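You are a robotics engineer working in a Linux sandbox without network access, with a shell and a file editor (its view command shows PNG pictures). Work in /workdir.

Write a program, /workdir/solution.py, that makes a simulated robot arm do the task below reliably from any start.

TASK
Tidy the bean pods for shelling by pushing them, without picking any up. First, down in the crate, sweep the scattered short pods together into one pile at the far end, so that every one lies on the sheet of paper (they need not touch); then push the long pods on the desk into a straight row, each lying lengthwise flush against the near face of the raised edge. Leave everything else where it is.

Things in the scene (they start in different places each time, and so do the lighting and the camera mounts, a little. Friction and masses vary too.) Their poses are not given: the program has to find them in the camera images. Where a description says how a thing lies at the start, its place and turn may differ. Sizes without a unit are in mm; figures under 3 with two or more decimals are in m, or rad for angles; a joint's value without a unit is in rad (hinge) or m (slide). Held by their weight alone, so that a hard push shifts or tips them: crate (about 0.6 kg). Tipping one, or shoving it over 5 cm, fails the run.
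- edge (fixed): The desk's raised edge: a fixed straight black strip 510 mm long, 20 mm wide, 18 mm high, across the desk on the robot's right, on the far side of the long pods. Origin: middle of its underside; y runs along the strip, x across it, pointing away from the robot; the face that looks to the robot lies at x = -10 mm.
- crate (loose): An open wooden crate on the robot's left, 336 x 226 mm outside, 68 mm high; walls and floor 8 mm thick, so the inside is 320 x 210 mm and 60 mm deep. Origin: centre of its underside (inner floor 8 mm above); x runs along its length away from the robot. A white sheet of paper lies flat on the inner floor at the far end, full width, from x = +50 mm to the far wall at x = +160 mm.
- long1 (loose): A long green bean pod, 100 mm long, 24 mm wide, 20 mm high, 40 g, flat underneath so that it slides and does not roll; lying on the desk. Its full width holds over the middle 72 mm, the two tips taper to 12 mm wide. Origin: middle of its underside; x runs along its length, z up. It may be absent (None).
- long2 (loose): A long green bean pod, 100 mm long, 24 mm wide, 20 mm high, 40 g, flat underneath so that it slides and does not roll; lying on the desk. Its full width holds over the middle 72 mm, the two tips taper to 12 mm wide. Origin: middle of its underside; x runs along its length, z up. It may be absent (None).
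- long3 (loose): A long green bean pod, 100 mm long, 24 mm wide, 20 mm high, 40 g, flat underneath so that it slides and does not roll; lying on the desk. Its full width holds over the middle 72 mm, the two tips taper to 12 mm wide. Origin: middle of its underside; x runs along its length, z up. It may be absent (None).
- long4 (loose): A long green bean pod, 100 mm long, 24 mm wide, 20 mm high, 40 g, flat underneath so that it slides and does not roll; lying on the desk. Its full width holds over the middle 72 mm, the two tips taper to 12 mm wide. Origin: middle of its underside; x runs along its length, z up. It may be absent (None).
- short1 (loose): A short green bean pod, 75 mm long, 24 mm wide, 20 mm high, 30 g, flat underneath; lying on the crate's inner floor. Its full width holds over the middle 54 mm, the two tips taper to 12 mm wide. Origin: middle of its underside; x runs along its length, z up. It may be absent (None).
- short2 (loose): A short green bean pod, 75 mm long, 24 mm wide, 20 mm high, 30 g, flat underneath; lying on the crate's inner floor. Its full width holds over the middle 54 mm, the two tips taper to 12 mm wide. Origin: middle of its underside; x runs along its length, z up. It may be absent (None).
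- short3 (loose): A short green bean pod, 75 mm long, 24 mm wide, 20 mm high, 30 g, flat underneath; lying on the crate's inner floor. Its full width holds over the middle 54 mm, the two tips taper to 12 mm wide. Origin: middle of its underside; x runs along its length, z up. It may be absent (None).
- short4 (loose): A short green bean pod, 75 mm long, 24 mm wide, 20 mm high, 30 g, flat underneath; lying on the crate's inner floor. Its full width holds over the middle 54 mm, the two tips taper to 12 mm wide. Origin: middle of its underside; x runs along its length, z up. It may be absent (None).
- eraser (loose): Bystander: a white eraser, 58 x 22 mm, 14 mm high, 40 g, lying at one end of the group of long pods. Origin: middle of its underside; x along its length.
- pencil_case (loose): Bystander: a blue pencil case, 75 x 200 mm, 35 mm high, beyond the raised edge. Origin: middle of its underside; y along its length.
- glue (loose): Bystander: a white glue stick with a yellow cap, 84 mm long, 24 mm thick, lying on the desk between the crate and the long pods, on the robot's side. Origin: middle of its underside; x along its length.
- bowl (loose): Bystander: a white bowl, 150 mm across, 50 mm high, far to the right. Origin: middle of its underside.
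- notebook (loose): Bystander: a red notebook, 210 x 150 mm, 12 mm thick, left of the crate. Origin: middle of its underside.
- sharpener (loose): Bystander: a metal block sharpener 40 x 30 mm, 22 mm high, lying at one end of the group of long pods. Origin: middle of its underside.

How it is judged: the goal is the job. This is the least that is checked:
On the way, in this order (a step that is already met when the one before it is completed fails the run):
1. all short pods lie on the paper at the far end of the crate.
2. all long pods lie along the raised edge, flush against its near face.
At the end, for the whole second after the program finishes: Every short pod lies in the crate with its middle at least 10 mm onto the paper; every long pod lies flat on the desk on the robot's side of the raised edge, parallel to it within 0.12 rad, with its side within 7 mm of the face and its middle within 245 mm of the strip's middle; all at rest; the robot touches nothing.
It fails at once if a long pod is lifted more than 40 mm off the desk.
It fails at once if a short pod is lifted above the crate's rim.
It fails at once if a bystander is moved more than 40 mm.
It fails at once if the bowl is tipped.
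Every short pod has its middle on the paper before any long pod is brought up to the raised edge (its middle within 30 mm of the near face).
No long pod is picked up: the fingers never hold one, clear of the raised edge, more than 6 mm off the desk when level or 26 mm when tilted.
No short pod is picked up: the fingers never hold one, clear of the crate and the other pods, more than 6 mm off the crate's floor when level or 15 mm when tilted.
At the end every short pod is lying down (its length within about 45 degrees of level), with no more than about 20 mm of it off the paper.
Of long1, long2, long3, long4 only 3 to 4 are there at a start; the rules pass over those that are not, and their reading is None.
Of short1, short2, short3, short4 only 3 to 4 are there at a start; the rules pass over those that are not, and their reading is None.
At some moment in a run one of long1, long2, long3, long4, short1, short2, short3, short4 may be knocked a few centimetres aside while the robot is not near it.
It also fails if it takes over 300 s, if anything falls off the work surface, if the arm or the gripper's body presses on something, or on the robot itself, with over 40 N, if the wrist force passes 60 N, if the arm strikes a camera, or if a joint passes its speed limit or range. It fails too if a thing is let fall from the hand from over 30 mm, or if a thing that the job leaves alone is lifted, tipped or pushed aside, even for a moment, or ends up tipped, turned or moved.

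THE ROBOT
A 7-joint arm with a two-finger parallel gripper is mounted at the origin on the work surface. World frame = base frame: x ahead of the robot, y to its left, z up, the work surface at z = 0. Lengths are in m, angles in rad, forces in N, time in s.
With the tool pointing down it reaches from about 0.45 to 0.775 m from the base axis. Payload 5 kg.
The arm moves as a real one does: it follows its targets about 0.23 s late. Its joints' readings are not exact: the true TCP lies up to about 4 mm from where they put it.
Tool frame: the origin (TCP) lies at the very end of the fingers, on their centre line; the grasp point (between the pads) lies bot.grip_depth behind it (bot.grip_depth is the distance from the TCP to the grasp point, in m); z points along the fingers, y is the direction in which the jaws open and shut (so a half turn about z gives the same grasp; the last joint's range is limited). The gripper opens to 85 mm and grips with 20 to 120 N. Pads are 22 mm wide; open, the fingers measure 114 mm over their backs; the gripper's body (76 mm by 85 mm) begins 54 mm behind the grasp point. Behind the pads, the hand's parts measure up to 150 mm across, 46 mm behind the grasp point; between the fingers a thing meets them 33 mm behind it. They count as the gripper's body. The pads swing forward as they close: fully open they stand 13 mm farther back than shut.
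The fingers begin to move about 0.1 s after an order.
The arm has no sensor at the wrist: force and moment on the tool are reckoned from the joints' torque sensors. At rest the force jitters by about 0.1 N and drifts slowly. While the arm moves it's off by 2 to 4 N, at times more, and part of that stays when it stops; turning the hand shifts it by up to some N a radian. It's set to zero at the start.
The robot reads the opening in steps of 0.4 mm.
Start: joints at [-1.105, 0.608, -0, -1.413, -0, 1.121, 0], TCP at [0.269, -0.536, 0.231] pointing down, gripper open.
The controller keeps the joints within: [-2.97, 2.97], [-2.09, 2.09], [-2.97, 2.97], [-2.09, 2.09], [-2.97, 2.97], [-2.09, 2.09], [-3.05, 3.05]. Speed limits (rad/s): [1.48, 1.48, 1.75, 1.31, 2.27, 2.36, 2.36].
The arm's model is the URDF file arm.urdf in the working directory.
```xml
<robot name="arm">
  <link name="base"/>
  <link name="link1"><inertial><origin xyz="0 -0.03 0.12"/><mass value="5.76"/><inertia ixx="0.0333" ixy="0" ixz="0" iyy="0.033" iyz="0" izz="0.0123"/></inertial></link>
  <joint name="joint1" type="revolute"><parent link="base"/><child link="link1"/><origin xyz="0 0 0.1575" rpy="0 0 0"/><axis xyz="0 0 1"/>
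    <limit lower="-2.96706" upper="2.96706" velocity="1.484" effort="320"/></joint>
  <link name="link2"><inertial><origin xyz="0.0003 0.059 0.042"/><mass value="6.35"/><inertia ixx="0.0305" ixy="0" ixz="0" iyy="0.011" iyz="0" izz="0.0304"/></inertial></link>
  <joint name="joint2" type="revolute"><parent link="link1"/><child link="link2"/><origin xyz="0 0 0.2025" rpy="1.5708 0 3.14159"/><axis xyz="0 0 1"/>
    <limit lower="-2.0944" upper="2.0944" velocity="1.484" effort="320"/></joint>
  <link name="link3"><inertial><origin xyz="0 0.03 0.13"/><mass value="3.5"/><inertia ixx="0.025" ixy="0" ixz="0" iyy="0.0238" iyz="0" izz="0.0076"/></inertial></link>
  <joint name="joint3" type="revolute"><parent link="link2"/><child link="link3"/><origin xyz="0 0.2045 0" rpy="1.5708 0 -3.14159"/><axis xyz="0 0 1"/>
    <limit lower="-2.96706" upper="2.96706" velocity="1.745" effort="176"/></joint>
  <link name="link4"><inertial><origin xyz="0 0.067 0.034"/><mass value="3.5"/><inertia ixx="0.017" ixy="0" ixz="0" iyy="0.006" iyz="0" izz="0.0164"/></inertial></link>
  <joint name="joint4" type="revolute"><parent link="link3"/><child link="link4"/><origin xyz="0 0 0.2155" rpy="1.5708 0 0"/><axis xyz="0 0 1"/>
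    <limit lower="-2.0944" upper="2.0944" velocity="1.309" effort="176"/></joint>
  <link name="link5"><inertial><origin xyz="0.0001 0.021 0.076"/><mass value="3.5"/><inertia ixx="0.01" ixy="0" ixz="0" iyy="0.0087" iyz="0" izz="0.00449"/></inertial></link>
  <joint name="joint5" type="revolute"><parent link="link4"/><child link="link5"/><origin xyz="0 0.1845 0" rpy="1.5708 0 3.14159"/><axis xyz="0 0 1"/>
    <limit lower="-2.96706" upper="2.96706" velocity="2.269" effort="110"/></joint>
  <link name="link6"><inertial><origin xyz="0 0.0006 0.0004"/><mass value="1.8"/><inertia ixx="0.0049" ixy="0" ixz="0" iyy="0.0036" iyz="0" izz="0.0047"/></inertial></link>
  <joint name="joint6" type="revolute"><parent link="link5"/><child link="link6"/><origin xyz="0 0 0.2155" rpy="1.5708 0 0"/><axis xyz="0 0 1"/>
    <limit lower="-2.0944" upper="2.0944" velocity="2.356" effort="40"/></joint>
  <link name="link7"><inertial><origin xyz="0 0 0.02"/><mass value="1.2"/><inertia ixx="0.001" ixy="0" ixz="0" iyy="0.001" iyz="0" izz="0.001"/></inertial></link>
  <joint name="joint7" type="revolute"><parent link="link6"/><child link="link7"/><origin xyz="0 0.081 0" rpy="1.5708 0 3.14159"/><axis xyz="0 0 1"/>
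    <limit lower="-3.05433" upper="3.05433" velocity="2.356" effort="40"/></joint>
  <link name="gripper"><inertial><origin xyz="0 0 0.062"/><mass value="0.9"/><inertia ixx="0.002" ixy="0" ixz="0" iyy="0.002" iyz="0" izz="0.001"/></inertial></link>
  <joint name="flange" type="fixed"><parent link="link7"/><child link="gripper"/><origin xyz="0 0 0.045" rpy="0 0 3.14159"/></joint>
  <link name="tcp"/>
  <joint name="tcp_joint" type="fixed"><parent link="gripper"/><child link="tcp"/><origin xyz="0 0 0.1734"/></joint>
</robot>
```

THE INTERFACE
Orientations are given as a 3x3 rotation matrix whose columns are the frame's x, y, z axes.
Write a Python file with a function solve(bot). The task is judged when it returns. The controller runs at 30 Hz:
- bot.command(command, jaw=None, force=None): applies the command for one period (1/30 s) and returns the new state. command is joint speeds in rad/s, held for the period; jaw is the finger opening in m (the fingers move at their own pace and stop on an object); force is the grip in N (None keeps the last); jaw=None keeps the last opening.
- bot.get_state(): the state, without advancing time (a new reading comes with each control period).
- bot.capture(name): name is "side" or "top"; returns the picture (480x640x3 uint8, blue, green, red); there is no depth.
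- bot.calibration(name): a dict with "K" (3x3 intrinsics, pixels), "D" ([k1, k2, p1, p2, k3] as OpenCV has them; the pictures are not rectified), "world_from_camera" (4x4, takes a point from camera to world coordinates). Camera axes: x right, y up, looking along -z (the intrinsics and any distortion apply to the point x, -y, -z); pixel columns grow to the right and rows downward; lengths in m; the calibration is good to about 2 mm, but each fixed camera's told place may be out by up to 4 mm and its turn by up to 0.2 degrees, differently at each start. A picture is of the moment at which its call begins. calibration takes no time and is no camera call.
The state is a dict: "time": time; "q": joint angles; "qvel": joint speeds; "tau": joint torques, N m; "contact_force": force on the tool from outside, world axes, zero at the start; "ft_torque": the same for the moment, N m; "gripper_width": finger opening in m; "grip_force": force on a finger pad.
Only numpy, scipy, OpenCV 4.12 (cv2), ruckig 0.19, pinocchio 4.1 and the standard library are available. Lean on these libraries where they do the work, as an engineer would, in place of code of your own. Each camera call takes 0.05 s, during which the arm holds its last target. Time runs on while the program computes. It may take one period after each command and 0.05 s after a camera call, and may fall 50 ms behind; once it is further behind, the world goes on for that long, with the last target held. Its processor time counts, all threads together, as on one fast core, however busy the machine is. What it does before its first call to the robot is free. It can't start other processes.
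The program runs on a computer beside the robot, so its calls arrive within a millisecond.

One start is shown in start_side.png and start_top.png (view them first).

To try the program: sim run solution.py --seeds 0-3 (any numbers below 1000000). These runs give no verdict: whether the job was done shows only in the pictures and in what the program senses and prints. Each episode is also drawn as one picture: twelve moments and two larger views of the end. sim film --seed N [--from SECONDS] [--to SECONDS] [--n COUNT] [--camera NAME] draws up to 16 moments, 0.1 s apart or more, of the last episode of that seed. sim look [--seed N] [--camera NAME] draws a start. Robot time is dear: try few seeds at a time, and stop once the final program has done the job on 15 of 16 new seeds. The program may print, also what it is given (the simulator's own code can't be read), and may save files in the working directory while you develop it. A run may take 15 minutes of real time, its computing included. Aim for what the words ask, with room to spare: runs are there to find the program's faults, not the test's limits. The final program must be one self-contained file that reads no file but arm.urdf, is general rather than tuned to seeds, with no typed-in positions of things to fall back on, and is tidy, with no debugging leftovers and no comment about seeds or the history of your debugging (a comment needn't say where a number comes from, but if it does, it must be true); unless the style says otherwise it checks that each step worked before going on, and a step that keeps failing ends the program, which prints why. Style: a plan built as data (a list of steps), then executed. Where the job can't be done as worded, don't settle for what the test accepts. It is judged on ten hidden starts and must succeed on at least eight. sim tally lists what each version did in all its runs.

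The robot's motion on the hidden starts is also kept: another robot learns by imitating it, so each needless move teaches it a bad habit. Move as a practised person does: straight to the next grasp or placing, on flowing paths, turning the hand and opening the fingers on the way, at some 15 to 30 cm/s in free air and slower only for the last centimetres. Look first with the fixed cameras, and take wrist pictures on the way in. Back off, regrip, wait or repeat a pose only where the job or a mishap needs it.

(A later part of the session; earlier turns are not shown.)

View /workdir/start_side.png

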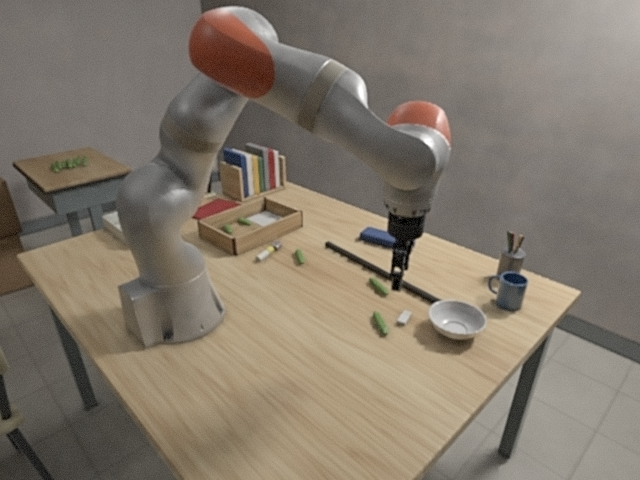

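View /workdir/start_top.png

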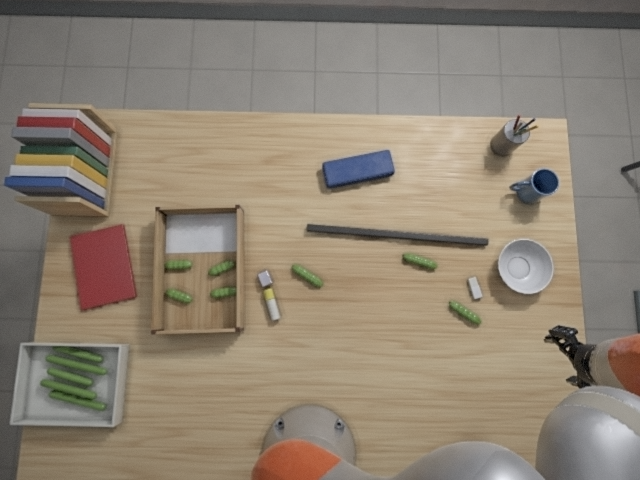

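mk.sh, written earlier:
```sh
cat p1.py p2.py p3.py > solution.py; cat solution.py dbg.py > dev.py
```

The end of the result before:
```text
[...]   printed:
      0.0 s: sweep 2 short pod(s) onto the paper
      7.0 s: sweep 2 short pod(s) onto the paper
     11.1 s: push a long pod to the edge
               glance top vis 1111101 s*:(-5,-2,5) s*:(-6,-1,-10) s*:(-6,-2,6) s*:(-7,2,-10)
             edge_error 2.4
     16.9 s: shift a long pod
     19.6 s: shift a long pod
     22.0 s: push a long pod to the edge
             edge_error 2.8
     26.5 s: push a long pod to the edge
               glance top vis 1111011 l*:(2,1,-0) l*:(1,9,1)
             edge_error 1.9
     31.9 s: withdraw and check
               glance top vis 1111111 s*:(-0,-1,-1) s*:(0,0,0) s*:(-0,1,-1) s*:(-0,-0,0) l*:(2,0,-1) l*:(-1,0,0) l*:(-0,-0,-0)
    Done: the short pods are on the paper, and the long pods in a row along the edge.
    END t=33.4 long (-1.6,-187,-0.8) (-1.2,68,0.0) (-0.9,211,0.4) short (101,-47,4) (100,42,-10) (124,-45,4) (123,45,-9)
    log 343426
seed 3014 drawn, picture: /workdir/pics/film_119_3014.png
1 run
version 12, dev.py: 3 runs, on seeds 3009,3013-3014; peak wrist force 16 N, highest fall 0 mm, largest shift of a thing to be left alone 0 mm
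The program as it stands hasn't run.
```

```bash
cd /workdir && sh mk.sh; awk 'length>120' solution.py; wc -l solution.py; cat solution.py
```

```bash
cd /workdir && sim tally | tail -30; cat ends.py
```

```text
1132 solution.py
"""Tidy the bean pods by pushing them.

The top camera finds the crate, the raised edge, the pods and the bystanders. From these a plan is
built as a list of steps: a sweep for each lane of short pods, a curved push for each long pod, and
a withdrawal. The two fingertips, held apart, push a pod's side, so that it turns with the hand.
On the way to each step the cameras check the pods; if one is not where the plan has it, the rest
of the plan is built anew.

A planar pose is (x, y, angle). A hand pose is (x, y, z, yaw, lean_x, lean_y, jaw): the point between
the fingertips, the direction of the pushing face, the wrist's lean off the vertical, the opening.
"""
import itertools
from dataclasses import dataclass, field

import cv2
import numpy as np
import pinocchio as pin
from scipy.ndimage import convolve1d
from scipy.optimize import linear_sum_assignment

cv2.setNumThreads(1)

# The things.
POD_LENGTH = {"short": 0.075, "long": 0.100}
POD_RADIUS = 0.012
POD_HEIGHT = 0.020
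POD_COUNTS = (3, 4)
EDGE_LENGTH, EDGE_WIDTH, EDGE_HEIGHT = 0.510, 0.020, 0.018
CRATE_INNER = np.array([0.160, 0.105])      # half sizes
CRATE_WALL, CRATE_RIM = 0.008, 0.068
PAPER_START = 0.050
BOWL_HEIGHT = 0.050

# The desk map, onto which pictures are flattened: rows run along x, columns along y.
MAP_ORIGIN = np.array([0.20, -0.80])
MAP_SHAPE = (350, 725)
CELL = 0.002

# The hand.
PAD_HALF_WIDTH = 0.011
FINGER_THICKNESS = 0.012
FINGER_RADIUS = 0.007       # of the two discs that stand for a fingertip
KNUCKLE_REACH = 0.034       # half width of the shut hand, a crate's depth above the fingertips
TIP_HEIGHT = 0.008          # of the fingertips over the floor while they push
STANDOFF = 0.012            # the fingers come down this far behind a pod
LONG_JAW, SHORT_JAW, END_JAW = 0.048, 0.030, 0.008

# Motion.
PERIOD = 1 / 30
UP = np.eye(7)[2]           # added to a hand pose, raises it
TRAVEL_SPEED, APPROACH_SPEED, PUSH_SPEED = 0.28, 0.12, 0.09
CAREFUL_SPEED, SEAT_SPEED = 0.030, 0.011        # slow enough to stop on a touch
TURN_SPEED, JAW_SPEED = 1.4, 0.1
LAG_TICKS = 7               # periods by which the arm trails its target
SEAT_FORCE, STOP_FORCE = 4.5, 9.0
MAX_PUSHES, MAX_FAULTS = 6, 14      # pushes of one pod, and new plans, before the program gives up


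class Failure(Exception):
    """The job cannot go on."""


# ---------------------------------------------------------------- plane geometry

def unit(angle):
    return np.stack([np.cos(angle), np.sin(angle)], -1)


def wrap(angle, period=2 * np.pi):
    return (angle + period / 2) % period - period / 2


def rotate(points, angle):
    c, s = np.cos(angle), np.sin(angle)
    x, y = points[..., 0], points[..., 1]
    return np.stack([c * x - s * y, s * x + c * y], -1)


def to_world(frame, points):
    return rotate(np.asarray(points), frame[2]) + frame[:2]


def to_local(frame, points):
    return rotate(np.asarray(points) - frame[:2], -frame[2])


def pose_to_world(frame, pose):
    return np.concatenate([to_world(frame, pose[..., :2]), pose[..., 2:] + frame[2]], -1)


def pose_to_local(frame, pose):
    return np.concatenate([to_local(frame, pose[..., :2]), pose[..., 2:] - frame[2]], -1)


def box_distance(frame, half, points):
    """Distance of points from a rectangle; zero inside it."""
    return np.linalg.norm(np.maximum(np.abs(to_local(frame, points)) - half, 0), axis=-1)


def discs(poses, ahead, aside):
    """Points at every pairing of two sets of offsets from each pose; a row of them for each stroke."""
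    poses = poses.reshape(-1, poses.shape[-2], 1, 1, 3).astype(np.float32)
    aside = np.float32(aside).reshape(-1, 1, 1, np.shape(aside)[-1])
    offsets = np.stack(np.broadcast_arrays(np.float32(ahead)[:, None], aside), -1)
    return (poses[..., :2] + rotate(offsets, poses[..., 2])).reshape(len(poses), -1, 2)


def strip_distance(points):
    """Distance from the raised edge of points that are given in its frame."""
    return box_distance(np.float32([EDGE_WIDTH / 2, 0, 0]), np.float32([EDGE_WIDTH, EDGE_LENGTH]) / 2, points)


@dataclass(eq=False)
class Pod:
    kind: str
    pose: np.ndarray            # the angle is that of its length
    seen: bool = True           # False from a push until a camera has shown the result
    lost: bool = False          # its pose is in doubt, and a clear view is needed
    pushes: int = 0

    def spine(self, count=5):
        """Centres of the discs of POD_RADIUS that make up its outline."""
        half = POD_LENGTH[self.kind] / 2 - POD_RADIUS
        return self.pose[:2] + np.linspace(-half, half, count)[:, None] * unit(self.pose[2])

    def distance(self, points):
        half = (POD_LENGTH[self.kind] / 2 - POD_RADIUS, 0.0)
        return box_distance(self.pose, half, points) - POD_RADIUS

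    def is_near(self, pose, shift, turn):
        return (np.linalg.norm(self.pose[:2] - pose[:2]) < shift
                and abs(wrap(self.pose[2] - pose[2], np.pi)) < turn)


# ---------------------------------------------------------------- seeing

LOG_TABLE = np.log(np.arange(256, dtype=np.float32) + 4)


def cell_points(mask):
    return np.argwhere(mask) * CELL + MAP_ORIGIN


def look_up(layer, points):
    cells = np.rint((points - MAP_ORIGIN) / CELL).astype(np.int32)
    return layer[np.clip(cells[..., 0], 0, MAP_SHAPE[0] - 1), np.clip(cells[..., 1], 0, MAP_SHAPE[1] - 1)]


def blobs(mask, min_area):
    """The connected parts of a map mask, each as an array of world points."""
    count, labels, stats, _ = cv2.connectedComponentsWithStats(mask.astype(np.uint8))
    parts = []
    for label in range(1, count):
        left, top, width, height, cells = stats[label]
        if cells * CELL ** 2 >= min_area:
            part = labels[top:top + height, left:left + width] == label
            parts.append(cell_points(part) + np.array([top, left]) * CELL)
    return parts


def long_axis(covariance):
    return 0.5 * np.arctan2(2 * covariance[0, 1], covariance[0, 0] - covariance[1, 1])


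class Camera:
    def __init__(self, bot, name):
        self.bot, self.name = bot, name
        self.calibration = bot.calibration(name)
        self.position = self.calibration["world_from_camera"][:3, 3]
        self.offset = np.zeros(2)       # added to what it sees, to agree with the top camera
        self.maps = {}

    def colours(self, frames=1):
        """Takes pictures; returns layers of lightness, warmth (wood is high) and green (pods are high)."""
        logs = sum(cv2.LUT(self.bot.capture(self.name), LOG_TABLE) for _ in range(frames)) / frames
        blue, green, red = cv2.split(cv2.GaussianBlur(logs, (3, 3), 0.7))
        warmth = red - blue
        greenness = green - red + np.minimum(0.37 * warmth, 0.11)
        return (blue + green + red) / 3, warmth, np.minimum(greenness, green - blue)

    def flatten(self, layer, height):
        """Maps a picture layer onto the level plane at the given height."""
        if height not in self.maps:
            plane = np.array([[0, CELL, MAP_ORIGIN[0]], [CELL, 0, MAP_ORIGIN[1]], [0, 0, height], [0, 0, 1]])
            camera_from_world = np.linalg.inv(self.calibration["world_from_camera"])[:3]
            rays = np.diag([1, -1, -1]) @ camera_from_world @ plane
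            self.maps[height] = cv2.initUndistortRectifyMap(
                self.calibration["K"], self.calibration["D"], np.linalg.inv(rays), np.eye(3),
                MAP_SHAPE[::-1], cv2.CV_32FC1)
        return cv2.remap(layer, *self.maps[height], cv2.INTER_LINEAR, borderMode=cv2.BORDER_REPLICATE)

    def hidden(self, points, spheres):
        """Which points on the desk lie behind one of the spheres (x, y, z, radius)."""
        rays = np.column_stack([points, np.full(len(points), POD_HEIGHT / 2)]) - self.position
        rays /= np.linalg.norm(rays, axis=1, keepdims=True)
        centres = spheres[:, :3] - self.position
        misses = (centres ** 2).sum(1) - (rays @ centres.T) ** 2
        return (misses < spheres[:, 3] ** 2).any(1)

    def sees(self, pod, spheres):
        return not self.hidden(pod.spine(), spheres + (0, 0, 0, POD_RADIUS)).any()

    def smear(self, point):
        """Covariance that a pod's height adds to its flattened picture when it is seen at a slant."""
        slant = (point - self.position[:2]) / self.position[2]
        return (0.22 * POD_HEIGHT) ** 2 * np.outer(slant, slant)


def desk_level(layer):
    """The value that the bare desk has in each part of a map layer."""
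    small = cv2.resize(layer, None, fx=0.2, fy=0.2, interpolation=cv2.INTER_AREA)
    low, span = small.min(), np.ptp(small)
    median = cv2.medianBlur(np.uint8((small - low) / span * 255), 15)
    return cv2.resize(median.astype(np.float32) * span / 255 + low, layer.shape[::-1])


def centre_line(warmth, frame):
    """Slope and offset of the strip from a rough frame. It goes by colour alone, which shadows do not shift."""
    across, along = np.arange(-0.024, 0.0241, 0.001), np.linspace(-0.47, 0.47, 120) * EDGE_LENGTH
    samples = look_up(warmth, to_world(frame, np.stack(np.meshgrid(across, along), -1)))
    profiles = samples.reshape(12, -1, len(across)).mean(1)
    half_way = (profiles.min(1) + np.percentile(profiles, 70, axis=1)) / 2
    dips = np.maximum(half_way[:, None] - profiles, 0)
    return np.polyfit(along.reshape(12, -1).mean(1), dips @ across / dips.sum(1), 1, w=dips.max(1))


def find_edge(camera, lightness, warmth):
    """The frame in the middle of the raised edge's near face, x pointing away from the robot."""
    lightness, warmth = (camera.flatten(layer, EDGE_HEIGHT / 2) for layer in (lightness, warmth))
    blackness = desk_level(lightness) - lightness + 0.6 * (1 - warmth / np.median(warmth))
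    for threshold in (0.55, 0.45, 0.7, 0.35, 0.9):
        for points in blobs(blackness > threshold, 0.5 * EDGE_LENGTH * EDGE_WIDTH):
            frame = np.append(points.mean(0), wrap(long_axis(np.cov(points.T)) + np.pi / 2, np.pi))
            low, high = np.percentile(to_local(frame, points), [0.5, 99.5], axis=0)
            if high[0] - low[0] < 2 * EDGE_WIDTH and abs(high[1] - low[1] - EDGE_LENGTH) < 0.025:
                slope, across = centre_line(warmth, frame)
                middle = to_world(frame, (across - EDGE_WIDTH / 2, (low[1] + high[1]) / 2))
                return np.append(middle, frame[2] - slope)
    raise Failure("the raised edge is not to be seen")


def find_crate(camera, warmth, edge):
    """The crate's frame, from its sheet of paper."""
    warmth = camera.flatten(warmth, CRATE_WALL)
    length, width = CRATE_INNER[0] - PAPER_START, 2 * CRATE_INNER[1]
    pale = warmth < 0.6 * np.median(warmth)
    for points in sorted(blobs(pale, 0.6 * length * width), key=lambda points: points[:, 1].mean()):
        centre, sides, degrees = cv2.minAreaRect(points.astype(np.float32))
        angle = wrap(np.radians(degrees) + (np.pi / 2 if sides[0] > sides[1] else 0), np.pi)
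        frame = np.append(centre, angle)
        low, high = np.percentile(to_local(frame, points), [1, 99], axis=0)
        sheet_sized = abs(high[0] - low[0] - length) < 0.018 and -0.045 < high[1] - low[1] - width < 0.012
        oblong = len(points) * CELL ** 2 > 0.95 * np.prod(high - low)
        # The sheet is the first such patch to the left of the raised edge.
        if sheet_sized and oblong and abs(angle) < np.pi / 4 and to_local(edge, frame[:2])[1] > EDGE_LENGTH / 2:
            # The wall nearer to the camera hides a side of the sheet, so the other side is used.
            if to_local(frame, camera.position[:2])[1] < 0:
                middle = high[1] + CELL - width / 2
            else:
                middle = low[1] - CELL + width / 2
            return np.append(to_world(frame, ((low[0] + high[0] - length) / 2 - PAPER_START, middle)), angle)
    raise Failure("the crate's sheet of paper is not to be seen")


def fit_touching(points, spread, count):
    """Poses of pods that touch: a mixture of pod-shaped Gaussians, fitted from several starts at once."""
    centres = points[np.random.default_rng(0).integers(len(points), size=(12, count))]
    angles = np.repeat(np.linspace(0, np.pi, 12, endpoint=False)[:, None], count, 1)
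    for _ in range(15):
        local = rotate(points - centres[:, :, None], -angles[..., None])
        density = np.exp(-0.5 * ((local / spread) ** 2).sum(-1)) + 1e-12
        share = density / density.sum(1, keepdims=True)
        share /= share.sum(2, keepdims=True)
        centres = share @ points
        dx, dy = np.moveaxis(points - centres[:, :, None], -1, 0)
        angles = 0.5 * np.arctan2((share * 2 * dx * dy).sum(2), (share * (dx ** 2 - dy ** 2)).sum(2))
    best = np.log(density.sum(1)).sum(1).argmax()
    return list(np.column_stack([centres[best], angles[best]]))


def fit_pods(points, kind, smear, most):
    """The poses of the fewest pods that cover a green blob; none if it does not look like whole pods."""
    spread = np.array([0.25 * POD_LENGTH[kind], 0.55 * POD_RADIUS])
    blur = 0.003 + np.sqrt(np.trace(smear))
    filled = len(points) * CELL ** 2 / (POD_LENGTH[kind] * 2 * POD_RADIUS)
    for count in range(1, most + 1):
        if not 0.45 < filled / count < 1.7:
            continue
        if count == 1:
            covariance = np.cov(points.T) - smear
            whole = np.sqrt(np.linalg.eigvalsh(covariance)[1]) > 0.8 * spread[0]
            poses = [np.append(points.mean(0), long_axis(covariance))] if whole else []
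        else:
            poses = fit_touching(points[::3], spread, count)
        if poses and (np.min([Pod(kind, pose).distance(points) for pose in poses], axis=0) < blur).mean() > 0.94:
            return poses
    return []


class Scene:
    """What is known of the desk, from a first look and from glances during the work."""

    def __init__(self, bot, spheres):
        self.top, self.side = Camera(bot, "top"), Camera(bot, "side")
        lightness, warmth, greenness = self.top.colours(frames=2)
        self.edge = find_edge(self.top, lightness, warmth)
        self.crate = find_crate(self.top, warmth, self.edge)
        self.pods = []
        for kind in POD_LENGTH:
            poses, _ = self.detect(self.top, greenness, kind, spheres)
            if len(poses) not in POD_COUNTS:
                raise Failure(f"{len(poses)} {kind} pods are to be seen, which cannot be right")
            self.pods += [Pod(kind, pose) for pose in poses]
        self.map_bystanders(warmth)
        self.align_side_camera(spheres)

    def of_kind(self, kind):
        return [pod for pod in self.pods if pod.kind == kind]

    def detect(self, camera, greenness, kind, spheres):
        """Returns the poses of the pods of a kind that are in full view, and the green mask."""
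        floor = CRATE_WALL if kind == "short" else 0.0
        greenness = camera.flatten(greenness, floor + POD_HEIGHT / 2)
        greenness -= np.median(greenness[::8, ::8])
        # An outline is cut at half the nearby peak. That is capped, as a crevice between pods is greener than they.
        peaks = np.minimum(cv2.dilate(greenness, np.ones((15, 15), np.uint8)), 0.28)
< truncated lines 328-854 >
...   tip = tool.translation - self.pad_setback(jaw) * tool.rotation[:, 2]
        self.pose = np.array([*tip, np.arctan2(tool.rotation[1, 0], tool.rotation[0, 0]), 0, 0, jaw])

    @staticmethod
    def pad_setback(jaw):
        """How far the fingertips stand behind the TCP, as they swing back on opening."""
        return 0.0572 - np.sqrt(0.0575 ** 2 - (jaw / 2 - 0.0057) ** 2)

    def forward(self, q):
        pin.framesForwardKinematics(self.model, self.data, q)
        return self.data.oMf[self.tcp].copy()

    def tip(self):
        """Where the joints' readings put the fingertips."""
        tool = self.forward(np.array(self.state["q"]))
        return tool.translation - self.pad_setback(self.pose[6]) * tool.rotation[:, 2]

    def placement(self, pose):
        """The tool's placement for a hand pose. Close to the base the wrist leans out, to stay in reach."""
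        tip, yaw, lean, jaw = pose[:3].copy(), pose[3], pose[4:6], pose[6]
        wrist = tip[:2] + self.WRIST_LENGTH * lean
        rise = tip[2] + self.WRIST_LENGTH - self.SHOULDER_HEIGHT
        radius = np.linalg.norm(wrist)
        lacking = np.sqrt(max(self.MIN_WRIST_DISTANCE ** 2 - rise ** 2, 0)) - radius
        lean = lean + max(lacking, 0) / self.WRIST_LENGTH * wrist / radius
        rotation = pin.exp3(np.array([-lean[1], lean[0], 0])) @ pin.rpy.rpyToMatrix(np.pi, 0, yaw)
        tip[2] += 0.5 * np.abs(rotation[2, :2]) @ (PAD_HALF_WIDTH, jaw / 2 + FINGER_THICKNESS)
        return pin.SE3(rotation, tip + self.pad_setback(jaw) * rotation[:, 2])

    def solve(self, pose, q):
        goal, q = self.placement(pose), q.copy()
        for _ in range(30):
            error = pin.log6(self.forward(q).actInv(goal)).vector
            if np.abs(error).max() < 2e-5:
                return q
            jacobian = pin.computeFrameJacobian(self.model, self.data, q, self.tcp)[:, self.FREE_JOINTS]
            q[self.FREE_JOINTS] += np.clip(np.linalg.solve(jacobian, error), -0.4, 0.4)
        raise Failure(f"the hand cannot reach {pose[:3].round(3)}")

    def spheres(self, q=None):
        """Spheres (x, y, z, radius) that enclose the arm and hand, to tell what they hide from a camera."""
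        tool = self.forward(np.array(self.state["q"]) if q is None else q)
        shoulder, elbow, wrist = (self.data.oMi[joint].translation for joint in (2, 4, 6))
        finger = self.pose[6] / 2
        hand = [(0, -0.23, 0.062), (0, -0.19, 0.052), (0, -0.15, 0.048), (0, -0.11, 0.048)]
        for side in (-1, 1):
            hand += [(side * 0.045, -0.095, 0.028), (side * (finger + 0.015), -0.06, 0.025),
                     (side * (finger + 0.006), -0.03, 0.018), (side * (finger + 0.005), -0.01, 0.016)]
        return np.vstack([np.linspace([*shoulder, 0.110], [*elbow, 0.105], 6),
                          np.linspace([*elbow, 0.095], [*wrist, 0.078], 8),
                          [*(wrist + 0.04 * np.cross(wrist, (0, 0, 1)) / np.linalg.norm(wrist[:2])), 0.06],
                          [[*tool.act(np.array([0, y, z])), radius] for y, z, radius in hand]])

    def spheres_at(self, pose):
        guess = self.target.copy()
        guess[0] = np.arctan2(pose[1], pose[0])
        return self.spheres(self.solve(self.nearest_turn(pose[None])[0], guess))

    def nearest_turn(self, path):
        """The path, turned by the half turns that leave the wrist the least to do within its range."""
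        azimuth = np.arctan2(path[:, 1], path[:, 0])
        options = [path + (0, 0, 0, turns * np.pi, 0, 0, 0) for turns in range(-3, 4)]

        def effort(option):
            last_joint = self.target[6] + azimuth - self.target[0] - option[:, 3] + self.pose[3]
            return max(np.abs(last_joint).max(), 2.8), abs(option[0, 3] - self.pose[3])

        return min(options, key=effort)

    def step(self, pose):
        limits = 0.9 * self.model.velocityLimit
        speeds = (self.solve(pose, self.target) - self.target) / PERIOD
        speeds /= max(np.abs(speeds / limits).max(), 1)
        self.state = self.bot.command(speeds, jaw=float(pose[6]))
        self.target += speeds * PERIOD
        self.pose = pose

    def brake(self, poses):
        """Comes to rest along the poses that were to follow."""
        poses = np.vstack([self.pose, poses])
        for at in np.cumsum([0.8, 0.6, 0.4, 0.2]):
            self.step(np.array([np.interp(at, np.arange(len(poses)), column) for column in poses.T]))


def travel(scene, start, goal):
    """Legs (pose, speed) that rise, arch round the base over what is in the way, and end above the goal."""
    share = np.linspace(0, 1, 25)
    ease = share ** 2 * (3 - 2 * share)
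    arch = start + ease[:, None] * (goal - start)
    ends = np.array([start[:2], goal[:2]])
    radius = np.interp(ease, (0, 1), np.linalg.norm(ends, axis=1))
    azimuth = np.interp(ease, (0, 1), np.arctan2(ends[:, 1], ends[:, 0]))
    arch[:, :2] = radius[:, None] * unit(azimuth)
    if start[2] < CRATE_RIM and not box_distance(scene.crate, CRATE_INNER, ends).any():
        safe = np.full(len(share), CRATE_WALL + POD_HEIGHT + 0.014)
    else:
        room = look_up(scene.tall_distance, arch[:, :2])
        safe = np.interp(room, (0.05, 0.11), (CRATE_RIM + 0.018, POD_HEIGHT + 0.016))
    arch[:, 2] = np.interp(ease, (0, 1), (max(start[2], safe[0]), max(goal[2], safe[-1])))
    hump = 4 * share * (1 - share)
    distance = np.linalg.norm(goal[:2] - start[:2])
    wanted = min(0.03, 0.12 * distance) if start[2] < 2 * CRATE_RIM else 0.0
    arch[:, 2] += hump * max(wanted, ((safe - arch[:, 2])[4:-4] / hump[4:-4]).max())
    arch[:, 2] = np.maximum(arch[:, 2], safe)
    legs = [(pose, TRAVEL_SPEED) for pose in arch]
    legs[0] = (arch[0], 0.6 * TRAVEL_SPEED)
    if arch[-1, 2] > goal[2] + 0.04:
        legs.append((goal + 0.03 * UP, 0.7 * TRAVEL_SPEED))
    return legs


def timed(start, legs):
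    """Hand poses for each period along the legs, with corners rounded; and the period each leg ends in."""
    poses = np.array([start] + [pose for pose, _ in legs])
    change = np.diff(poses, axis=0)
    seconds = np.max([np.linalg.norm(change[:, :3], axis=1) / [speed for _, speed in legs],
                      np.abs(change[:, 3]) / TURN_SPEED, np.abs(change[:, 6]) / JAW_SPEED], axis=0)
    window = np.hanning(11)[1:-1]
    ticks = len(window) // 2 + np.append(0, np.cumsum(seconds + 1e-9)) / PERIOD
    clock = np.arange(1, np.ceil(ticks[-1]) + len(window) // 2 + 1)
    samples = np.column_stack([np.interp(clock, ticks, column) for column in poses.T])
    return convolve1d(samples, window / window.sum(), axis=0, mode="nearest"), ticks[1:].astype(int)


# ---------------------------------------------------------------- executing

class Worker:
    """Carries out steps. Each returns None if all went as planned, or else what went wrong."""

    def __init__(self, bot):
        self.arm = Arm(bot)
        self.scene = Scene(bot, self.arm.spheres())
        self.normal = np.pad(unit(self.scene.edge[2]), (0, 5))      # a move of the hand square to the edge
        self.release = np.zeros(7)      # the move that takes the fingers off the pod last pushed
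        self.edge_error = None          # how much farther off the edge was felt than seen
        self.missing = set()            # the kinds of pod that the last clear look failed to find

    def approach(self, goal):
        """Legs that leave the last pod and travel to above the goal."""
        legs = [(self.arm.pose + self.release, APPROACH_SPEED)]
        self.release = np.zeros(7)
        return legs + travel(self.scene, legs[0][0], goal)

    def glances(self, step, poses, descent):
        """When on the way to a step to take which picture (period -> camera); and whether one shows its pods."""
        scene, q, views, chosen = self.scene, self.arm.target, {}, {}
        for tick in range(LAG_TICKS, descent + LAG_TICKS, 3):
            q = self.arm.solve(poses[tick - LAG_TICKS], q)
            views[tick] = self.arm.spheres(q) + (0, 0, 0, 0.005)

        def choose(camera, pods, deadline):
            for tick in reversed(views):
                if tick < deadline and all(camera.sees(pod, views[tick]) for pod in pods):
                    if chosen.setdefault(tick, camera) is camera:
                        return True
            return False

        checked = step.on_desk and choose(scene.side, step.before, descent) or choose(scene.top, step.before, descent)
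        shorts = scene.of_kind("short")
        swept = step.on_desk and not all(pod.seen for pod in shorts)
        choose(scene.top, shorts, descent + LAG_TICKS if swept else descent)
        return chosen, checked

    def stroke(self, step, path, careful):
        """Legs that lower the fingers and push; toward the edge they slow to a speed at which it can be felt."""
        legs = [(path[0], APPROACH_SPEED)]
        if careful:
            legs = [(path[0] + 0.020 * UP, APPROACH_SPEED), (path[0], CAREFUL_SPEED)]
        if not step.seat:
            return legs + [(pose, PUSH_SPEED) for pose in path[1:]]
        doubt = 0.006 if self.edge_error is None else 0.003
        poses = np.vstack([np.linspace(a, b, 5)[1:] for a, b in itertools.pairwise(path)])
        speeds = np.clip(SEAT_SPEED + 4.5 * ((path[-1] - poses) @ self.normal - doubt), SEAT_SPEED, PUSH_SPEED)
        return legs + list(zip(poses, speeds)) + [(path[-1] + 0.014 * self.normal, SEAT_SPEED)]

    def push(self, step, plan):
        """Travels to the step's start, checking the plan against the cameras on the way, and pushes."""
        arm, scene = self.arm, self.scene
        path = arm.nearest_turn(step.path)
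        if step.on_desk and self.edge_error is not None:
            path = path + self.edge_error * self.normal
        approach = self.approach(path[0])
        poses, ticks = timed(arm.pose, approach + self.stroke(step, path, careful=step.tight))
        descent = ticks[len(approach) - 1]
        glances, checked = self.glances(step, poses, descent)
        if not checked:
            poses, _ = timed(arm.pose, approach + self.stroke(step, path, careful=True))
        last_glance = max(glances, default=0)

        forces, ending = [], "free"
        for tick, pose in enumerate(poses):
            arm.step(pose)
            forces.append(arm.state["contact_force"])
            if tick in glances:
                scene.glance(glances[tick], arm.spheres())
            if tick == last_glance and step.on_desk:
                for pod in scene.of_kind("short"):      # these must be seen in place before a long pod is pushed
                    pod.lost = pod.lost or not pod.seen
            if (tick in glances or tick == last_glance) and (fault := plan_fault(scene, plan)):
                arm.brake(poses[tick + 1:])
                return fault
            if tick > descent and (ending := self.feel(step, path[-1], forces)) != "free":
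                for back in (7, 14, 16):        # the target runs ahead of the hand: draw it back at once
                    arm.step(poses[max(tick - back, 0)])
                break

        backward = -self.normal[:2] if step.seat else path[-2, :2] - path[-1, :2]
        self.release[:3] = (*(0.005 * backward / np.linalg.norm(backward)), 0.004)
        worked = ending == ("seated" if step.seat else "free")
        early = np.linalg.norm(arm.pose[:2] - path[0, :2]) < np.linalg.norm(arm.pose[:2] - path[-1, :2])
        for pod, pose in (step.before if early and not worked else step.after).items():
            pod.pose, pod.seen, pod.lost, pod.pushes = pose, False, not worked, pod.pushes + 1
        for pod in step.brushed:
            pod.lost = True
        if not worked:
            return "the fingers met something" if ending == "blocked" else "the pod was not felt to meet the edge"
        return plan_fault(scene, plan[1:])

    def feel(self, step, end, forces):
        """What a sudden rise in force says: 'free', 'seated' against the edge, or 'blocked'."""
        rise = forces[-1] - np.median(forces[-15:], axis=0)
        depth = (self.arm.tip() - end[:3]) @ self.normal[:3]
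        at_edge = step.seat and abs(depth) < (0.012 if self.edge_error is None else 0.007)
        if at_edge and -rise @ self.normal[:3] > SEAT_FORCE:
            self.edge_error = (self.edge_error or 0.0) + depth
            return "seated"
        return "blocked" if np.linalg.norm(rise) > STOP_FORCE else "free"

    def withdraw(self):
        """Swings the arm just far enough to bare the pods; after a fruitless look, all the ground they may be on."""
        arm, scene = self.arm, self.scene
        wanted = [pod.spine() for pod in scene.pods] + [scene.zone(kind) for kind in self.missing]
        margin = POD_RADIUS + (0.04 if any(pod.lost for pod in scene.pods) else 0.012)
        azimuth = np.arctan2(arm.pose[1], arm.pose[0])
        radius = np.clip(np.linalg.norm(arm.pose[:2]), 0.45, 0.52)
        goal = np.array([*(radius * unit(azimuth)), CRATE_RIM + 0.04, arm.pose[3], 0, 0, arm.pose[6]])
        spheres = arm.spheres_at(goal) + (0, 0, 0, margin)

        def hidden_count(swing):
            swung = np.hstack([rotate(spheres[:, :2], swing), spheres[:, 2:]])
            return scene.top.hidden(np.vstack(wanted), swung).sum()

        swing = min(np.arange(-1.3, 1.3, 0.04) - azimuth, key=lambda swing: (hidden_count(swing), abs(swing)))
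        goal[:2], goal[3] = rotate(goal[:2], swing), goal[3] + swing
        poses, _ = timed(arm.pose, self.approach(goal))
        for pose in [*poses] + [goal] * LAG_TICKS:
            arm.step(pose)
        for pod in scene.pods:
            pod.seen = False
        scene.glance(scene.top, arm.spheres())
        for pod in scene.pods:
            pod.lost = not pod.seen
        self.missing = {pod.kind for pod in scene.pods if pod.lost}
        return plan_fault(scene, [])

    def run(self):
        """Executes the plan, building the rest of it anew whenever a step reports a fault."""
        plan, faults = build_plan(self.scene, self.arm), 0
        while plan:
            step = plan[0]
            print(f"{self.arm.state['time']:5.1f} s: {step.name}")
            if isinstance(step, Push) and max(pod.pushes for pod in step.before) >= MAX_PUSHES:
                raise Failure(f"a pod is still out of place after {MAX_PUSHES} pushes")
            fault = self.push(step, plan) if isinstance(step, Push) else self.withdraw()
            if fault is None:
                plan.pop(0)
                continue
            faults += 1
            if faults > MAX_FAULTS:
                raise Failure(f"the plan keeps failing; the last time, {fault}")
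            print(f"         {fault}: planning again")
            plan = build_plan(self.scene, self.arm)


def solve(bot):
    try:
        Worker(bot).run()
        print("Done: the short pods are on the paper, and the long pods in a row along the edge.")
    except Failure as reason:
        print(f"Stopped: {reason}.")
```

```text
version 1, grab.py: 8 runs, on seeds 0-7; peak wrist force 0 N, highest fall 0 mm, largest shift of a thing to be left alone 0 mm
version 2, grab.py: 24 runs, on seeds 8-31; peak wrist force 0 N, highest fall 0 mm, largest shift of a thing to be left alone 0 mm
version 3, dev.py: 1 runs, on seeds 1; peak wrist force 36 N, highest fall 0 mm, largest shift of a thing to be left alone 0 mm
version 4, dev.py: 4 runs, on seeds 3,7,10,12; peak wrist force 19 N, highest fall 0 mm, largest shift of a thing to be left alone 0 mm
version 5, dev.py: 4 runs, on seeds 100-103; peak wrist force 18 N, highest fall 0 mm, largest shift of a thing to be left alone 0 mm
version 6, dev.py: 6 runs, on seeds 0-2,4-6; peak wrist force 60 N, highest fall 2 mm, largest shift of a thing to be left alone 23 mm
version 7, dev.py: 4 runs, on seeds 1-2,22-23; peak wrist force 18 N, highest fall 0 mm, largest shift of a thing to be left alone 0 mm
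version 8, solution.py: 8 runs, on seeds 1000-1007; peak wrist force 18 N, highest fall 0 mm, largest shift of a thing to be left alone 0 mm
version 9, dev.py: 2 runs, on seeds 1005,1007; peak wrist force 16 N, highest fall 0 mm, largest shift of a thing to be left alone 0 mm
version 10, solution.py: 8 runs, on seeds 2000-2007; peak wrist force 19 N, highest fall 1 mm, largest shift of a thing to be left alone 0 mm
version 11, grab.py: 49 runs, on seeds 2003,3000-3047; peak wrist force 0 N, highest fall 0 mm, largest shift of a thing to be left alone 0 mm
version 12, dev.py: 3 runs, on seeds 3009,3013-3014; peak wrist force 16 N, highest fall 0 mm, largest shift of a thing to be left alone 0 mm
The program as it stands hasn't run.
import cv2,sys,glob,numpy as np
o=[]
for s in range(int(sys.argv[1]),int(sys.argv[2])+1):
    im=cv2.imread(sorted(glob.glob(f'pics/film_*_{s}.png'))[-1]); c=cv2.resize(im[675+130:675+340,110:560],None,fx=2.1,fy=2.1,interpolation=cv2.INTER_CUBIC); cv2.putText(c,str(s),(5,25),0,.9,(0,0,255),2); o.append(c)
cv2.imwrite('a.png',np.vstack([np.hstack(o[i:i+2]) for i in range(0,len(o),2)]))
```

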